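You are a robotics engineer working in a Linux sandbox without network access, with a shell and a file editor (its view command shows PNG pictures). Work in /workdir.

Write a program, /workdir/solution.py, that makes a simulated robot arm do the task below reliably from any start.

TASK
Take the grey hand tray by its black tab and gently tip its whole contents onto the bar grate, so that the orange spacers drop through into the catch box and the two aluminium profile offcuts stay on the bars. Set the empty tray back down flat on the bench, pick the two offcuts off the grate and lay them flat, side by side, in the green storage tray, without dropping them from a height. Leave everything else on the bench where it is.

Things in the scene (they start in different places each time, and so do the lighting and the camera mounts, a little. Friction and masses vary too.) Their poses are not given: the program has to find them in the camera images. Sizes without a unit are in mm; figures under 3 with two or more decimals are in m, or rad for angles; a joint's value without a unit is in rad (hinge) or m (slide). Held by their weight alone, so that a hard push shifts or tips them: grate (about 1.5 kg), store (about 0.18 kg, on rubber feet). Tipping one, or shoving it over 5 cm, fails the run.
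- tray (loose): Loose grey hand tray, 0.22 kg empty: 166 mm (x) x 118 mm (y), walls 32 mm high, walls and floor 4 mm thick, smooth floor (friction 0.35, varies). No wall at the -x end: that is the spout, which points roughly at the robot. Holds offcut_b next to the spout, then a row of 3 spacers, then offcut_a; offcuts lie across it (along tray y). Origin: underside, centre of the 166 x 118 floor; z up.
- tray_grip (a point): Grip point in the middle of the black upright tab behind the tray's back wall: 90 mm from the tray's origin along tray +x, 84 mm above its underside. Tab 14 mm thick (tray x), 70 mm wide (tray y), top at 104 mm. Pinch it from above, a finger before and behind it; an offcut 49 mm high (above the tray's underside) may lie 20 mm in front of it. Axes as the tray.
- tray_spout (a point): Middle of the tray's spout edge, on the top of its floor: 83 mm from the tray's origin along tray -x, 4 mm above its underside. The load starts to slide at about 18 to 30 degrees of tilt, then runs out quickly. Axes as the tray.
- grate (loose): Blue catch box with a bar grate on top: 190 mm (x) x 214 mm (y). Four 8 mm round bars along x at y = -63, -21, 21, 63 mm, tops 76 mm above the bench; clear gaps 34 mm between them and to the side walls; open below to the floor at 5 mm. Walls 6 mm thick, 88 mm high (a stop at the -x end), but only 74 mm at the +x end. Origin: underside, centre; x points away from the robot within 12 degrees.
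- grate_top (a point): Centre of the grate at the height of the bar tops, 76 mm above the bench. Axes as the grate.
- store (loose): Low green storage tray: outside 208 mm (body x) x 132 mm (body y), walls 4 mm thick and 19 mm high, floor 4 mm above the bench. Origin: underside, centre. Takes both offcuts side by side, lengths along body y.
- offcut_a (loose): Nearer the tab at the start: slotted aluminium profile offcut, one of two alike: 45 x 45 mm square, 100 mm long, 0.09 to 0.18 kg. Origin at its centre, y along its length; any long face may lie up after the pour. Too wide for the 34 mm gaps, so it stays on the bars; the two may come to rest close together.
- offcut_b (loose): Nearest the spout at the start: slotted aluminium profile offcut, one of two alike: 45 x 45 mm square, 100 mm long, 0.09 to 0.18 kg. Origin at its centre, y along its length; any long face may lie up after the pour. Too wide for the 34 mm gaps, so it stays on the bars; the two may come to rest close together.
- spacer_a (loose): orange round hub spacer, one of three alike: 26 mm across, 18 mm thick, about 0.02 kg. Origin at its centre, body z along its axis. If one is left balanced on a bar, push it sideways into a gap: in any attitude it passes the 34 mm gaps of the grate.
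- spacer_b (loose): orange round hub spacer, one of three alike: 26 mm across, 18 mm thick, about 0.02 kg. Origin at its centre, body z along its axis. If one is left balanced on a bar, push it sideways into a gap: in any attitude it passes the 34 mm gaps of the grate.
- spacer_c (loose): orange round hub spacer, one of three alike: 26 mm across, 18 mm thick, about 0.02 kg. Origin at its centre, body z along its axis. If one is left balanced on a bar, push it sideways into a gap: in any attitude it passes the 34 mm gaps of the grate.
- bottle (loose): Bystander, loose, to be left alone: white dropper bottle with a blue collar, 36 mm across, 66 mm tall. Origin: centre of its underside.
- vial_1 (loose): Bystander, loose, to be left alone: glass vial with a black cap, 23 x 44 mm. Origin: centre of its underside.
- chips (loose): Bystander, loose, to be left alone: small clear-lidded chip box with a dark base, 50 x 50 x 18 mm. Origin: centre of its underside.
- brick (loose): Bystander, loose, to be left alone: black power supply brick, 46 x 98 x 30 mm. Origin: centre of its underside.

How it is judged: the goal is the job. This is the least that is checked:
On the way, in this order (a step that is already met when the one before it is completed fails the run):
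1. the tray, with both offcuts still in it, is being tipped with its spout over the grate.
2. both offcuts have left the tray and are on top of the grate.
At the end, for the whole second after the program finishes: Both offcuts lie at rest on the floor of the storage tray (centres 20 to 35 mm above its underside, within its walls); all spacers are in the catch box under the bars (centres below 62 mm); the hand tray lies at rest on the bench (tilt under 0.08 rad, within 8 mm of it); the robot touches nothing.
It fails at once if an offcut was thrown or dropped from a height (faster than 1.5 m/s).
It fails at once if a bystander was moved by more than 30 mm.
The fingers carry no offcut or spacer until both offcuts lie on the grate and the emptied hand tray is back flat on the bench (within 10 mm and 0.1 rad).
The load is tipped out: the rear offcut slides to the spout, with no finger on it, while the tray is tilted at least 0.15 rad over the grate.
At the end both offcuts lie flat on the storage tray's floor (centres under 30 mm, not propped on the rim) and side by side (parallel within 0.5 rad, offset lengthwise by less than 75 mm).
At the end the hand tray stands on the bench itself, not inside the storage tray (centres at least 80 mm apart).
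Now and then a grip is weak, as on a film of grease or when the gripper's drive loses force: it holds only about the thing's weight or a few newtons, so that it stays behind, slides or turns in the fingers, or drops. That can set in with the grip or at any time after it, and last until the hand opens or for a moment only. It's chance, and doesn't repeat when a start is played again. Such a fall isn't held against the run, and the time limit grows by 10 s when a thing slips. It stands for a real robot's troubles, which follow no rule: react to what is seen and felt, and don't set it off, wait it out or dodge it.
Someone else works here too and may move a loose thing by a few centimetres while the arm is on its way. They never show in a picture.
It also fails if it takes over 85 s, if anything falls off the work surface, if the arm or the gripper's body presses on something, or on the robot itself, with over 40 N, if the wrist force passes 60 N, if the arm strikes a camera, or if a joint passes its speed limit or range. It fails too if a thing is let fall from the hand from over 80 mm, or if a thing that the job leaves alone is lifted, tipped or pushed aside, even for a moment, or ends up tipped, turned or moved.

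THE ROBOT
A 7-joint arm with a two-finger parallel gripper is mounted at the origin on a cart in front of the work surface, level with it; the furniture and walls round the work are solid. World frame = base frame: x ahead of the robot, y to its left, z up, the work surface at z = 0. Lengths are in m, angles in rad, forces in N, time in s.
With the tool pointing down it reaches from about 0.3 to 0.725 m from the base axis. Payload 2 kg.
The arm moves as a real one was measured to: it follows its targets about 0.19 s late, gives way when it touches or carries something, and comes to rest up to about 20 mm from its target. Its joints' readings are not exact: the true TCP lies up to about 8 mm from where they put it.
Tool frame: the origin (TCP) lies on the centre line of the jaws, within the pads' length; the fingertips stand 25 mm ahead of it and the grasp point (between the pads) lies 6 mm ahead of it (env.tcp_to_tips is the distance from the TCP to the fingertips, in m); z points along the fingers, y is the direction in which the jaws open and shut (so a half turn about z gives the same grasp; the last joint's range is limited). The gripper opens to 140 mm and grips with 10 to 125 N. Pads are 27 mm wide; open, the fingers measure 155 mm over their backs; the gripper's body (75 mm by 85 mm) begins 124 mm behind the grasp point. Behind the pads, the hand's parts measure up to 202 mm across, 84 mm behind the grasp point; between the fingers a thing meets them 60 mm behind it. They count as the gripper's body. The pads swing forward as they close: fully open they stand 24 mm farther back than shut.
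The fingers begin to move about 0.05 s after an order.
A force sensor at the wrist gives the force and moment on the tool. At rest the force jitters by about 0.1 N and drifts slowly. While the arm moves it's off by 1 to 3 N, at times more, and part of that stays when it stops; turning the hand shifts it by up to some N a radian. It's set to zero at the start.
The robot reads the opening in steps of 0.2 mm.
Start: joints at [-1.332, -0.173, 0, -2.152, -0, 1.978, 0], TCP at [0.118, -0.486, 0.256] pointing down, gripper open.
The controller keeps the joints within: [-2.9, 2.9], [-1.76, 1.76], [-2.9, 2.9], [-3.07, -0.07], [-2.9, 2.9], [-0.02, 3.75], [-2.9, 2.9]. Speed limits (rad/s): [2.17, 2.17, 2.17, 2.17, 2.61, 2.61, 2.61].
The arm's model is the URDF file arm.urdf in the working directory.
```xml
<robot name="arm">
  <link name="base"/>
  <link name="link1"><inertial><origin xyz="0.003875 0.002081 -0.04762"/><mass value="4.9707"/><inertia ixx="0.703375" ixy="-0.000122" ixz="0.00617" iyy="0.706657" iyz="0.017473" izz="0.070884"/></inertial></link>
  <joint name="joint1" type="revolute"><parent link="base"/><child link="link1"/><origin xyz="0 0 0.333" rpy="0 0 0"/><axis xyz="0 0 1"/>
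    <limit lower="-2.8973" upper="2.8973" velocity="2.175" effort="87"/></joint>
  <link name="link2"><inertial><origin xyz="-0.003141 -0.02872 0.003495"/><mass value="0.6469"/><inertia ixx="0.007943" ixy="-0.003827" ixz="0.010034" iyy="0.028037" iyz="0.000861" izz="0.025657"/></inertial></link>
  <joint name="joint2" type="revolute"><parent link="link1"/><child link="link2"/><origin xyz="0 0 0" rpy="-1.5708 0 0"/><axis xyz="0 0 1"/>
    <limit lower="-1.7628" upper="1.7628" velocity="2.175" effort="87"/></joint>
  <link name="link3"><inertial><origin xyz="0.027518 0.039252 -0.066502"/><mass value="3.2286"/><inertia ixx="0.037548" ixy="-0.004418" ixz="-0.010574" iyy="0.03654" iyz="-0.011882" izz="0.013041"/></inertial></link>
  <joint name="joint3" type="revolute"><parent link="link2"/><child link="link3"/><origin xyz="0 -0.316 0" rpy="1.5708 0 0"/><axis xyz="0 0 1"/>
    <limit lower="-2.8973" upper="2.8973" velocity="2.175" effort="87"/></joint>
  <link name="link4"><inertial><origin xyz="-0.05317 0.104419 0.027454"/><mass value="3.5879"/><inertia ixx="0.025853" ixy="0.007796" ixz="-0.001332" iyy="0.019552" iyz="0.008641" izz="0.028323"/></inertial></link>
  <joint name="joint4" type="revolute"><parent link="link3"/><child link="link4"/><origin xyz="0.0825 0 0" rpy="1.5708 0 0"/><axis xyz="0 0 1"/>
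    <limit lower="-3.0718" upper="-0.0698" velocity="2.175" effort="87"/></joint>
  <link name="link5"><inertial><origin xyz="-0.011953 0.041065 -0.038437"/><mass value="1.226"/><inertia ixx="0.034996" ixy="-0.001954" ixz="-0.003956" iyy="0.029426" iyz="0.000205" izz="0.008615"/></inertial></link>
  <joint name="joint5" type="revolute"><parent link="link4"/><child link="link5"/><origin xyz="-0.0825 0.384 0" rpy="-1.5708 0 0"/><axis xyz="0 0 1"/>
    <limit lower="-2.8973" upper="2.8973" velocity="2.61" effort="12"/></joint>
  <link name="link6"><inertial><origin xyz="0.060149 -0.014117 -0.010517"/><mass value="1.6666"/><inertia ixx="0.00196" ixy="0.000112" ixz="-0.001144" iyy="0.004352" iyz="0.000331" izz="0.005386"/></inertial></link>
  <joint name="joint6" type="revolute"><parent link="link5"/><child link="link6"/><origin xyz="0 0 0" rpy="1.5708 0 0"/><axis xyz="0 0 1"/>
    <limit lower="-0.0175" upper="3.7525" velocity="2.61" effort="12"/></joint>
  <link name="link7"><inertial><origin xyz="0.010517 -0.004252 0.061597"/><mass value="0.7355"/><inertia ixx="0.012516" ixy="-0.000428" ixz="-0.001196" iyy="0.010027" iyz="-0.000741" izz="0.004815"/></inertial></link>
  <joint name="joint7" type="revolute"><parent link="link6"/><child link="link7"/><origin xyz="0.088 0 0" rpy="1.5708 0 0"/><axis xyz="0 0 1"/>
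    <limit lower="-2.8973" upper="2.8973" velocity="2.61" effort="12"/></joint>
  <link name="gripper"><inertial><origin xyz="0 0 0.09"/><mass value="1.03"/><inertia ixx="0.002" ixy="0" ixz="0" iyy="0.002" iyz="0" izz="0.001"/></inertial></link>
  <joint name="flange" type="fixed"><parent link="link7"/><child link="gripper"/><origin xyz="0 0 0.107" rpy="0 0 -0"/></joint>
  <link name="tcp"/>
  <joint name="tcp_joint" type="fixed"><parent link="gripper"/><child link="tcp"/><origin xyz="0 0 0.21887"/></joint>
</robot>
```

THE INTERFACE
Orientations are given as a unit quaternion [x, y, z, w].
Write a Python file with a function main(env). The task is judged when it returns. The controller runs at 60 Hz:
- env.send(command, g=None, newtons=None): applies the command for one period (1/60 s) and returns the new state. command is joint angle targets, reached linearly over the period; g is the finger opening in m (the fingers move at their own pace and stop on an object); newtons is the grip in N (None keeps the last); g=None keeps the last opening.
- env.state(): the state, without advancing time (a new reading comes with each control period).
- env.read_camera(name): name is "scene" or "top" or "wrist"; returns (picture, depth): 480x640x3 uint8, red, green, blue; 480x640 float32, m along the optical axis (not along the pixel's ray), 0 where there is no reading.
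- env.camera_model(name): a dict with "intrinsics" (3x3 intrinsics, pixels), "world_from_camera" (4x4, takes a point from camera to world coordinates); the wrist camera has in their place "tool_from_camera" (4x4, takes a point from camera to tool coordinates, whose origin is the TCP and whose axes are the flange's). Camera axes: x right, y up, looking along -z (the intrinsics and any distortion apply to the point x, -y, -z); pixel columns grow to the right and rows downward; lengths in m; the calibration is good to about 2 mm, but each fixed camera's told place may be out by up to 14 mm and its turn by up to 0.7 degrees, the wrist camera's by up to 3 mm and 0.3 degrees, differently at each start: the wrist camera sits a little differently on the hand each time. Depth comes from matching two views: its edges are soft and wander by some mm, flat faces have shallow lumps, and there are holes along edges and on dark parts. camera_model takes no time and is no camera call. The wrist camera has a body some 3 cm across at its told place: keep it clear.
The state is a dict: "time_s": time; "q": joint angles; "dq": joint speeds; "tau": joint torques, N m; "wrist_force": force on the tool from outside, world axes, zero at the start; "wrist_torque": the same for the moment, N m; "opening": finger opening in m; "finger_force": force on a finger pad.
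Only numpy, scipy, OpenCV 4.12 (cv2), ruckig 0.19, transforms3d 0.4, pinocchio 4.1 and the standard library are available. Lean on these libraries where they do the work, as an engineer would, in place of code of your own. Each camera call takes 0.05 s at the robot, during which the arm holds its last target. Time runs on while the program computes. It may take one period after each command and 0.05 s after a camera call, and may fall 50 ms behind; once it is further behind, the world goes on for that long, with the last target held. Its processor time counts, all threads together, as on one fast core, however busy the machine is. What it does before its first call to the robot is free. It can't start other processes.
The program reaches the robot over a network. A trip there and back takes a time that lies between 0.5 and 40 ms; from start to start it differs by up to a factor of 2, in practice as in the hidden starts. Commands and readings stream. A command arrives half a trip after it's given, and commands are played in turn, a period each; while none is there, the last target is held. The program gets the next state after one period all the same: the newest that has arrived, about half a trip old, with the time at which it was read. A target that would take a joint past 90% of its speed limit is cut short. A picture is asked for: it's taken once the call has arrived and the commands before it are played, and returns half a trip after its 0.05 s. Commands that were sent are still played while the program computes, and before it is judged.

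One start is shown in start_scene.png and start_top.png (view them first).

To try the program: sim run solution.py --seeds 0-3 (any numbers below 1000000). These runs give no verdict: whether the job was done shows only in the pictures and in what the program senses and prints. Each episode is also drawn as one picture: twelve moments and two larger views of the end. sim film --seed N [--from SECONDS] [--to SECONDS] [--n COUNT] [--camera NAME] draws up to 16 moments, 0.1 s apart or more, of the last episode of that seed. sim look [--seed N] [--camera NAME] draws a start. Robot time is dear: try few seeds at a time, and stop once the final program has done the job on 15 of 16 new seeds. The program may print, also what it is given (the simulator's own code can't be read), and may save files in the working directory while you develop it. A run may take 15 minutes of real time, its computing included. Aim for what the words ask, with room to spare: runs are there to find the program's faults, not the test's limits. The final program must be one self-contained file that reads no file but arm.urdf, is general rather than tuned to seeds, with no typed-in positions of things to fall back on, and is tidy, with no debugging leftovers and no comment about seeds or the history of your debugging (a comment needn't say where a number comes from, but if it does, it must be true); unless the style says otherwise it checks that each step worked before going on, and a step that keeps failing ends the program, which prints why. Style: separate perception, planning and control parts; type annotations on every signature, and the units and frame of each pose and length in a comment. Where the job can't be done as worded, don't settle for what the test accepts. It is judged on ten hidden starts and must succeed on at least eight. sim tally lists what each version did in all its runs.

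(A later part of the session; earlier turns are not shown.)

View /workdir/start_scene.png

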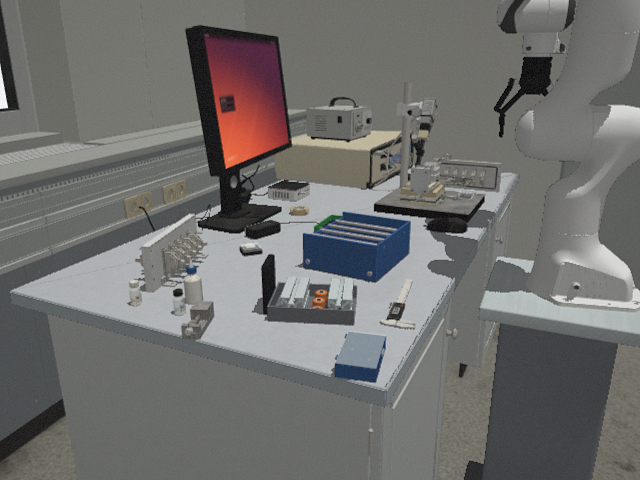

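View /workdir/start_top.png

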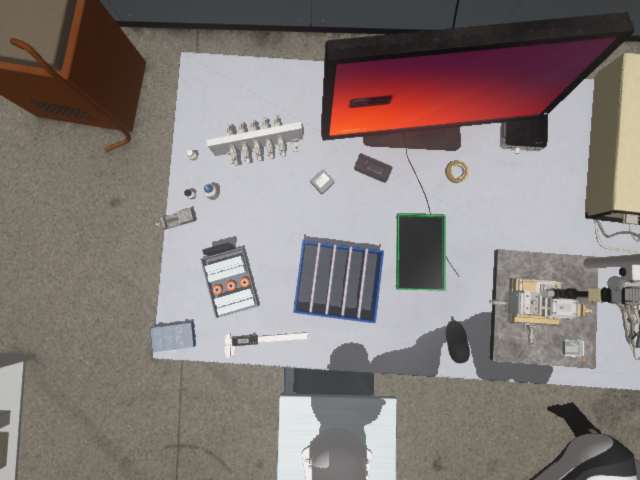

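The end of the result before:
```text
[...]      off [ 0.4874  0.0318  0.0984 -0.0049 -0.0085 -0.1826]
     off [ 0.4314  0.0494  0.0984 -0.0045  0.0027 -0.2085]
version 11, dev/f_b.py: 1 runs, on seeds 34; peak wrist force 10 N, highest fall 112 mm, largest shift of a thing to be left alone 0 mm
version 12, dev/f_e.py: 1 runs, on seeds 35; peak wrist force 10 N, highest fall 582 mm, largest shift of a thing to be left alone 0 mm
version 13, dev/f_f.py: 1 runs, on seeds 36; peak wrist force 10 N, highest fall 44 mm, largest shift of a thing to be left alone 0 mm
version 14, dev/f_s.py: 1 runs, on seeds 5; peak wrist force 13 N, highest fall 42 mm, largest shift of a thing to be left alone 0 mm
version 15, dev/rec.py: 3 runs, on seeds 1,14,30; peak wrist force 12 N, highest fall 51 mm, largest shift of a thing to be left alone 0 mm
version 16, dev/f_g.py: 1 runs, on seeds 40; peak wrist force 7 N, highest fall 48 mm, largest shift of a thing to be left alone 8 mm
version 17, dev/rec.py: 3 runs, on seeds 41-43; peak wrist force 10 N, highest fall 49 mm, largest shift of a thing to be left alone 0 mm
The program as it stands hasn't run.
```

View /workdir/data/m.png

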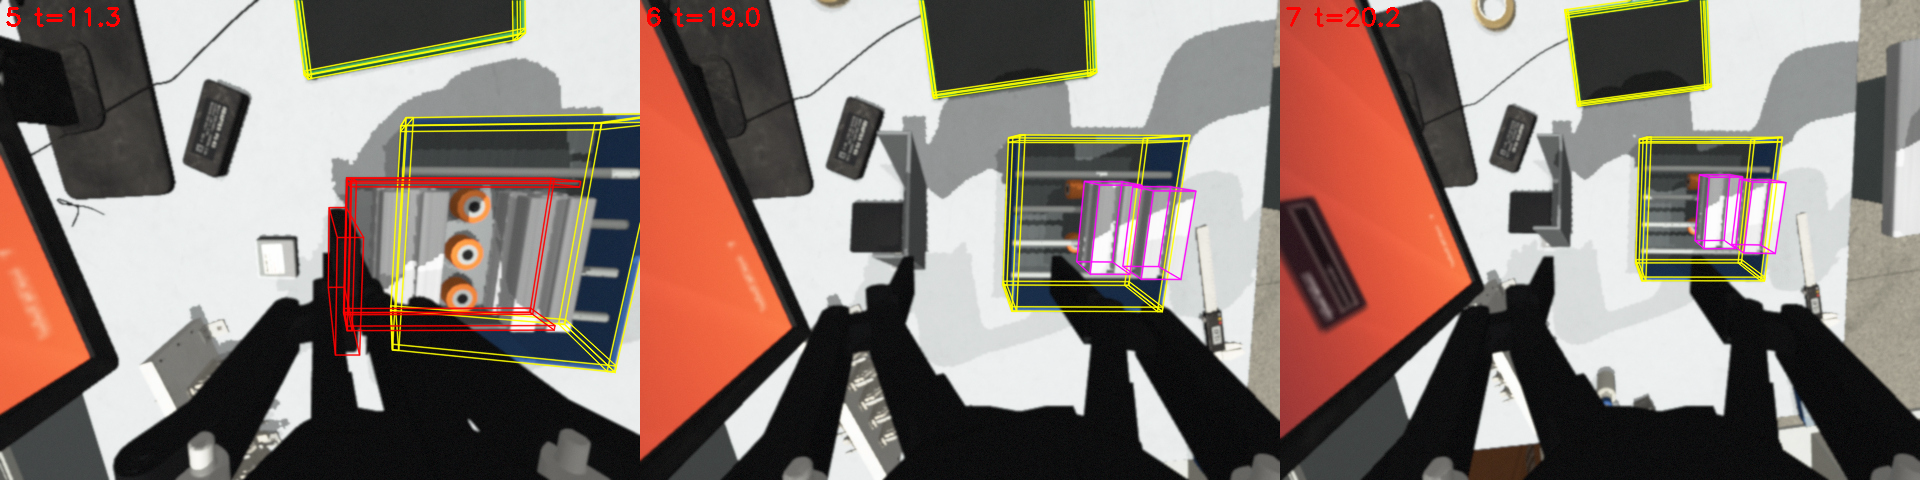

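```bash
cd /workdir; python - <<'E'
import ast,re
s=open('solution.py').read(); t=ast.parse(s)
for n in ast.walk(t):
    if isinstance(n,ast.FunctionDef):
        if n.returns is None or any(a.annotation is None and a.arg!='self' for a in n.args.args): print('untyped',n.name)
names=[n.name for n in ast.walk(t) if isinstance(n,(ast.FunctionDef,ast.ClassDef))]+re.findall(r'^([A-Z_]+) =',s,re.M)
print('unused',[n for n in names if len(re.findall(r'\b'+n+r'\b',s))<2])
E
sim run solution.py --seeds 1001-1008
```

```text
unused ['main']
seed 1001: ran (50.47 s, 0.68 s of it while the program computed)
  peaks (forces smoothed over 0.04 s; joint_speed as a share of its limit): {'wrist_N': 10.93, 'joint_speed': 0.53}
  printed:
      7.2 s  holding the tray
     17.1 s  the tray is empty
     22.5 s  the empty tray is back on the bench
     47.3 s  both offcuts lie in the store
     49.0 s  done: all spacers are in the catch box
seed 1002: ran (50.32 s, 0.5 s of it while the program computed)
  peaks (forces smoothed over 0.04 s; joint_speed as a share of its limit): {'wrist_N': 9.79, 'joint_speed': 0.55}
  printed:
      7.4 s  holding the tray
     17.6 s  the tray is empty
     22.9 s  the empty tray is back on the bench
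     47.2 s  both offcuts lie in the store
     48.9 s  done: all spacers are in the catch box
seed 1003: ran (50.29 s, 0.54 s of it while the program computed)
  peaks (forces smoothed over 0.04 s; joint_speed as a share of its limit): {'wrist_N': 9.9, 'joint_speed': 0.57}; upsets: ['grate was moved 34 mm at 1.4 s']
  printed:
      7.3 s  holding the tray
     17.8 s  the tray is empty
     23.2 s  the empty tray is back on the bench
     47.2 s  both offcuts lie in the store
     48.9 s  done: all spacers are in the catch box
seed 1004: ran (51.4 s, 0.42 s of it while the program computed)
  peaks (forces smoothed over 0.04 s; joint_speed as a share of its limit): {'wrist_N': 10.81, 'joint_speed': 0.58}; upsets: ['grate was moved 32 mm at 1.5 s']
  printed:
      7.4 s  holding the tray
     17.8 s  the tray is empty
     23.8 s  the empty tray is back on the bench
     48.4 s  both offcuts lie in the store
     50.0 s  done: all spacers are in the catch box
seed 1005: ran (50.49 s, 0.61 s of it while the program computed)
  peaks (forces smoothed over 0.04 s; joint_speed as a share of its limit): {'wrist_N': 9.78, 'joint_speed': 0.58}
  printed:
      7.2 s  holding the tray
     17.7 s  the tray is empty
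     23.0 s  the empty tray is back on the bench
     47.4 s  both offcuts lie in the store
     49.1 s  done: all spacers are in the catch box
seed 1006: ran (51.48 s, 0.6 s of it while the program computed)
  peaks (forces smoothed over 0.04 s; joint_speed as a share of its limit): {'wrist_N': 9.46, 'joint_speed': 0.58}; upsets: ['grate was moved 27 mm at 9.2 s']
  printed:
      7.8 s  holding the tray
     17.9 s  the tray is empty
     23.4 s  the empty tray is back on the bench
     48.4 s  both offcuts lie in the store
     50.1 s  done: all spacers are in the catch box
seed 1007: ran (51.46 s, 0.68 s of it while the program computed)
  peaks (forces smoothed over 0.04 s; joint_speed as a share of its limit): {'wrist_N': 9.67, 'joint_speed': 0.59}; upsets: ['grate was moved 19 mm at 1.4 s']
  printed:
      7.8 s  holding the tray
     17.6 s  the tray is empty
     23.7 s  the empty tray is back on the bench
     48.3 s  both offcuts lie in the store
     50.1 s  done: all spacers are in the catch box
seed 1008: ran (50.61 s, 0.54 s of it while the program computed)
  peaks (forces smoothed over 0.04 s; joint_speed as a share of its limit): {'wrist_N': 9.54, 'joint_speed': 0.55}; upsets: ['grate was moved 19 mm at 1.5 s']
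  printed:
      7.3 s  holding the tray
     17.3 s  the tray is empty
     22.8 s  the empty tray is back on the bench
     47.5 s  both offcuts lie in the store
     49.2 s  done: all spacers are in the catch box
seed 1001 drawn, picture: /workdir/pics/film_37_1001.png
seed 1002 drawn, picture: /workdir/pics/film_37_1002.png
seed 1003 drawn, picture: /workdir/pics/film_37_1003.png
seed 1004 drawn, picture: /workdir/pics/film_37_1004.png
seed 1005 drawn, picture: /workdir/pics/film_37_1005.png
seed 1006 drawn, picture: /workdir/pics/film_37_1006.png
seed 1007 drawn, picture: /workdir/pics/film_37_1007.png
seed 1008 drawn, picture: /workdir/pics/film_37_1008.png
8 run
```

```bash
cd /workdir; sim run solution.py --seeds 1009-1016 | grep -v drawn; sim tally | tail -3; python -c "
import cv2,numpy as np,glob
for k,r in (('m',range(1001,1009)),('m2',range(1009,1017))):
  im=[cv2.resize(cv2.imread(glob.glob(f'pics/film_*_{s}.png')[0])[675:],None,fx=.8,fy=.8,interpolation=cv2.INTER_AREA) for s in r]
  cv2.imwrite(f'data/{k}.png',np.vstack([np.hstack(im[i:i+2]) for i in range(0,8,2)]))
"
```

View /workdir/data/m.png

View /workdir/data/m2.png

```text
seed 1009: ran (49.91 s, 0.38 s of it while the program computed)
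  peaks (forces smoothed over 0.04 s; joint_speed as a share of its limit): {'wrist_N': 9.96, 'joint_speed': 0.57}; upsets: ['grate was moved 32 mm at 1.5 s']
  printed:
      7.3 s  holding the tray
     17.3 s  the tray is empty
     23.1 s  the empty tray is back on the bench
     46.9 s  both offcuts lie in the store
     48.6 s  done: all spacers are in the catch box
seed 1010: ran (50.7 s, 0.49 s of it while the program computed)
  peaks (forces smoothed over 0.04 s; joint_speed as a share of its limit): {'wrist_N': 11.45, 'joint_speed': 0.57}
  printed:
      7.4 s  holding the tray
     17.4 s  the tray is empty
     22.9 s  the empty tray is back on the bench
     47.6 s  both offcuts lie in the store
     49.3 s  done: all spacers are in the catch box
seed 1011: ran (49.58 s, 0.53 s of it while the program computed)
  peaks (forces smoothed over 0.04 s; joint_speed as a share of its limit): {'wrist_N': 10.32, 'joint_speed': 0.61}; upsets: ['grate was moved 32 mm at 8.9 s']
  printed:
      7.5 s  holding the tray
     17.7 s  the tray is empty
     23.1 s  the empty tray is back on the bench
     46.5 s  both offcuts lie in the store
     48.2 s  done: all spacers are in the catch box
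seed 1012: ran (55.74 s, 0.42 s of it while the program computed)
  peaks (forces smoothed over 0.04 s; joint_speed as a share of its limit): {'wrist_N': 10.03, 'joint_speed': 0.55}
  printed:
      6.5 s  emptying the tray: the grip on the tab is weak
     13.4 s  holding the tray
     23.8 s  the tray is empty
     29.1 s  the empty tray is back on the bench
     52.7 s  both offcuts lie in the store
     54.4 s  done: all spacers are in the catch box
seed 1013: ran (48.86 s, 0.51 s of it while the program computed)
  peaks (forces smoothed over 0.04 s; joint_speed as a share of its limit): {'wrist_N': 9.7, 'joint_speed': 0.56}; upsets: ['grate was moved 30 mm at 8.9 s']
  printed:
      7.3 s  holding the tray
     17.7 s  the tray is empty
     22.9 s  the empty tray is back on the bench
     45.9 s  both offcuts lie in the store
     47.4 s  done: all spacers are in the catch box
seed 1014: ran (50.71 s, 0.6 s of it while the program computed)
  peaks (forces smoothed over 0.04 s; joint_speed as a share of its limit): {'wrist_N': 9.97, 'joint_speed': 0.56}
  printed:
      7.3 s  holding the tray
     17.4 s  the tray is empty
     22.9 s  the empty tray is back on the bench
     47.5 s  both offcuts lie in the store
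     49.3 s  done: all spacers are in the catch box
seed 1015: ran (51.5 s, 0.38 s of it while the program computed)
  peaks (forces smoothed over 0.04 s; joint_speed as a share of its limit): {'wrist_N': 11.86, 'joint_speed': 0.6}; upsets: ['grate was moved 29 mm at 1.6 s']
  printed:
      8.0 s  holding the tray
     17.8 s  the tray is empty
     23.8 s  the empty tray is back on the bench
     48.3 s  both offcuts lie in the store
     50.1 s  done: all spacers are in the catch box
seed 1016: ran (58.18 s, 0.44 s of it while the program computed)
  peaks (forces smoothed over 0.04 s; joint_speed as a share of its limit): {'wrist_N': 9.82, 'joint_speed': 0.59}
  printed:
      7.5 s  emptying the tray: the tray slipped by 21 mm and 0.01 rad
     15.1 s  holding the tray
     25.3 s  the tray is empty
     30.8 s  the empty tray is back on the bench
     55.1 s  both offcuts lie in the store
     56.8 s  done: all spacers are in the catch box
8 run
version 16, dev/f_g.py: 1 runs, on seeds 40; peak wrist force 7 N, highest fall 48 mm, largest shift of a thing to be left alone 8 mm
version 17, dev/rec.py: 3 runs, on seeds 41-43; peak wrist force 10 N, highest fall 49 mm, largest shift of a thing to be left alone 0 mm
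version 18, solution.py as it stands: 16 runs, on seeds 1001-1016; peak wrist force 12 N, highest fall 50 mm, largest shift of a thing to be left alone 0 mm
```

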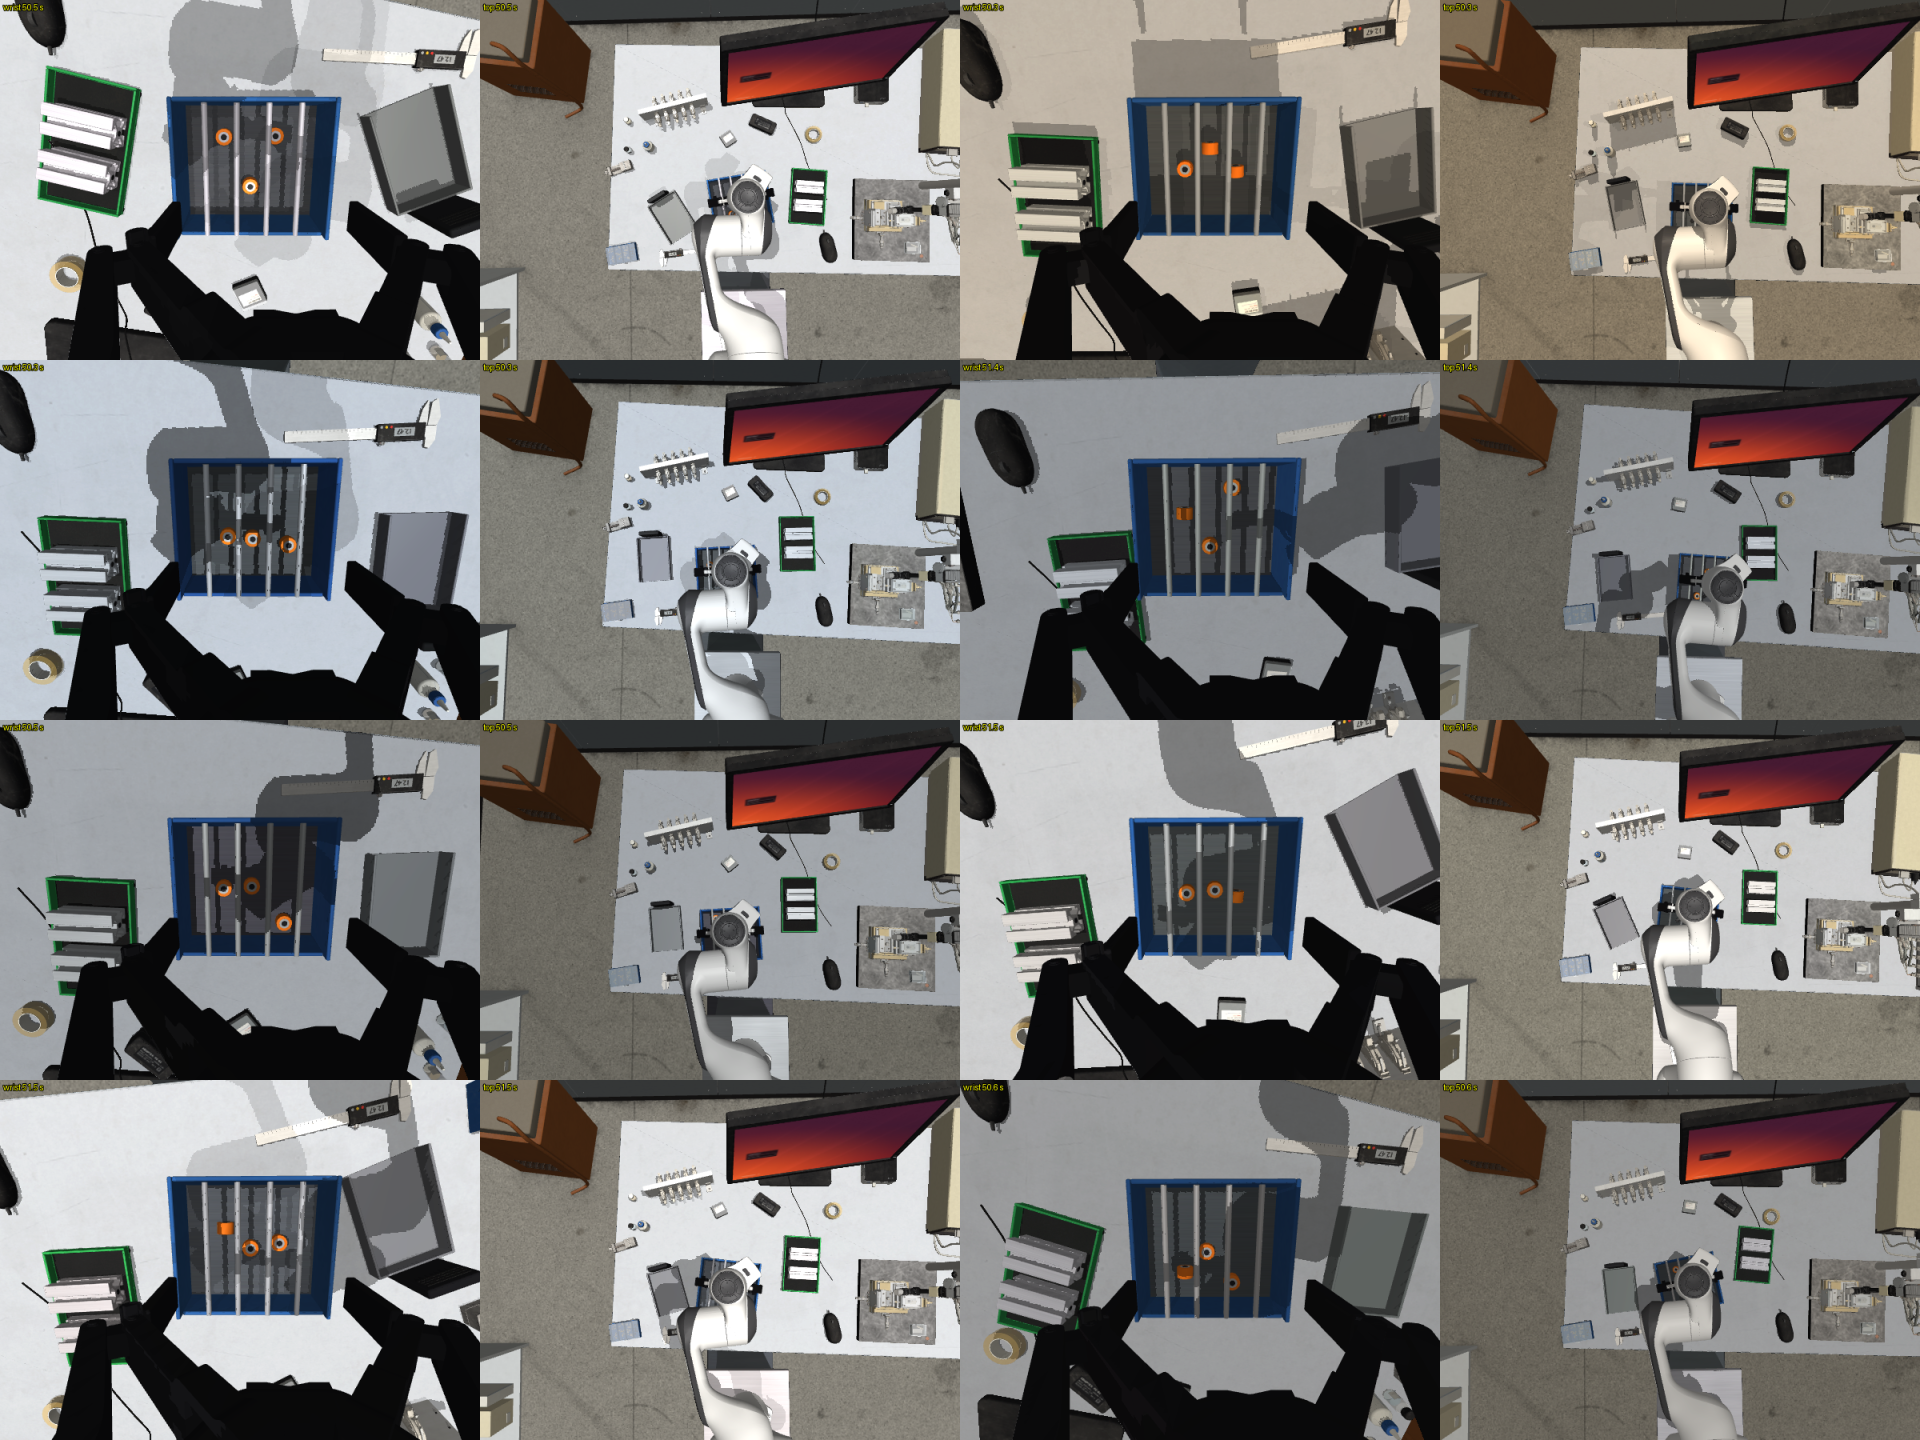

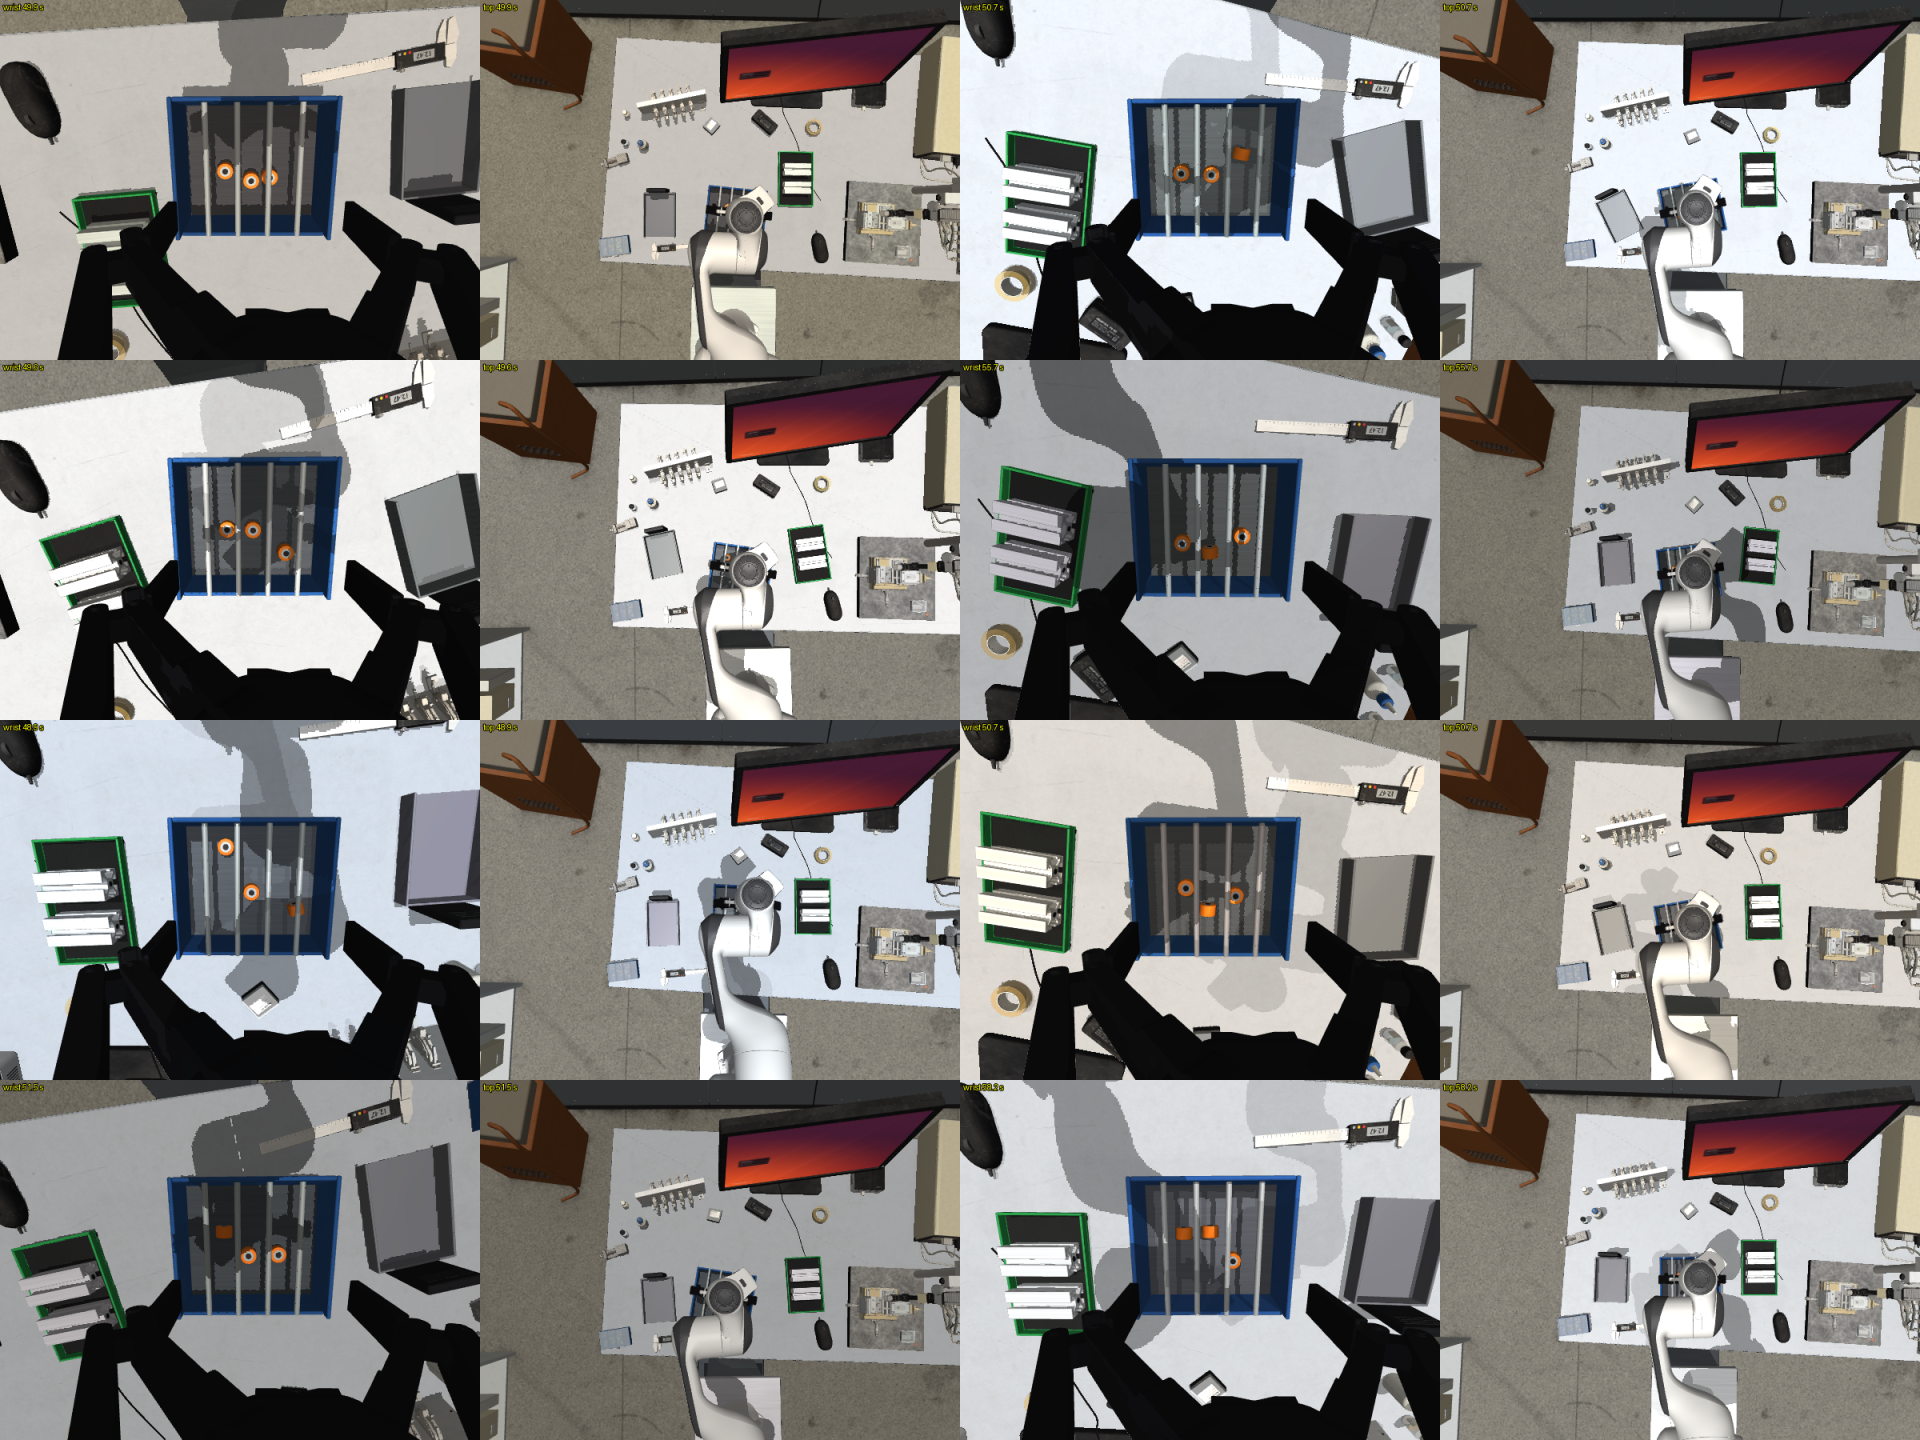

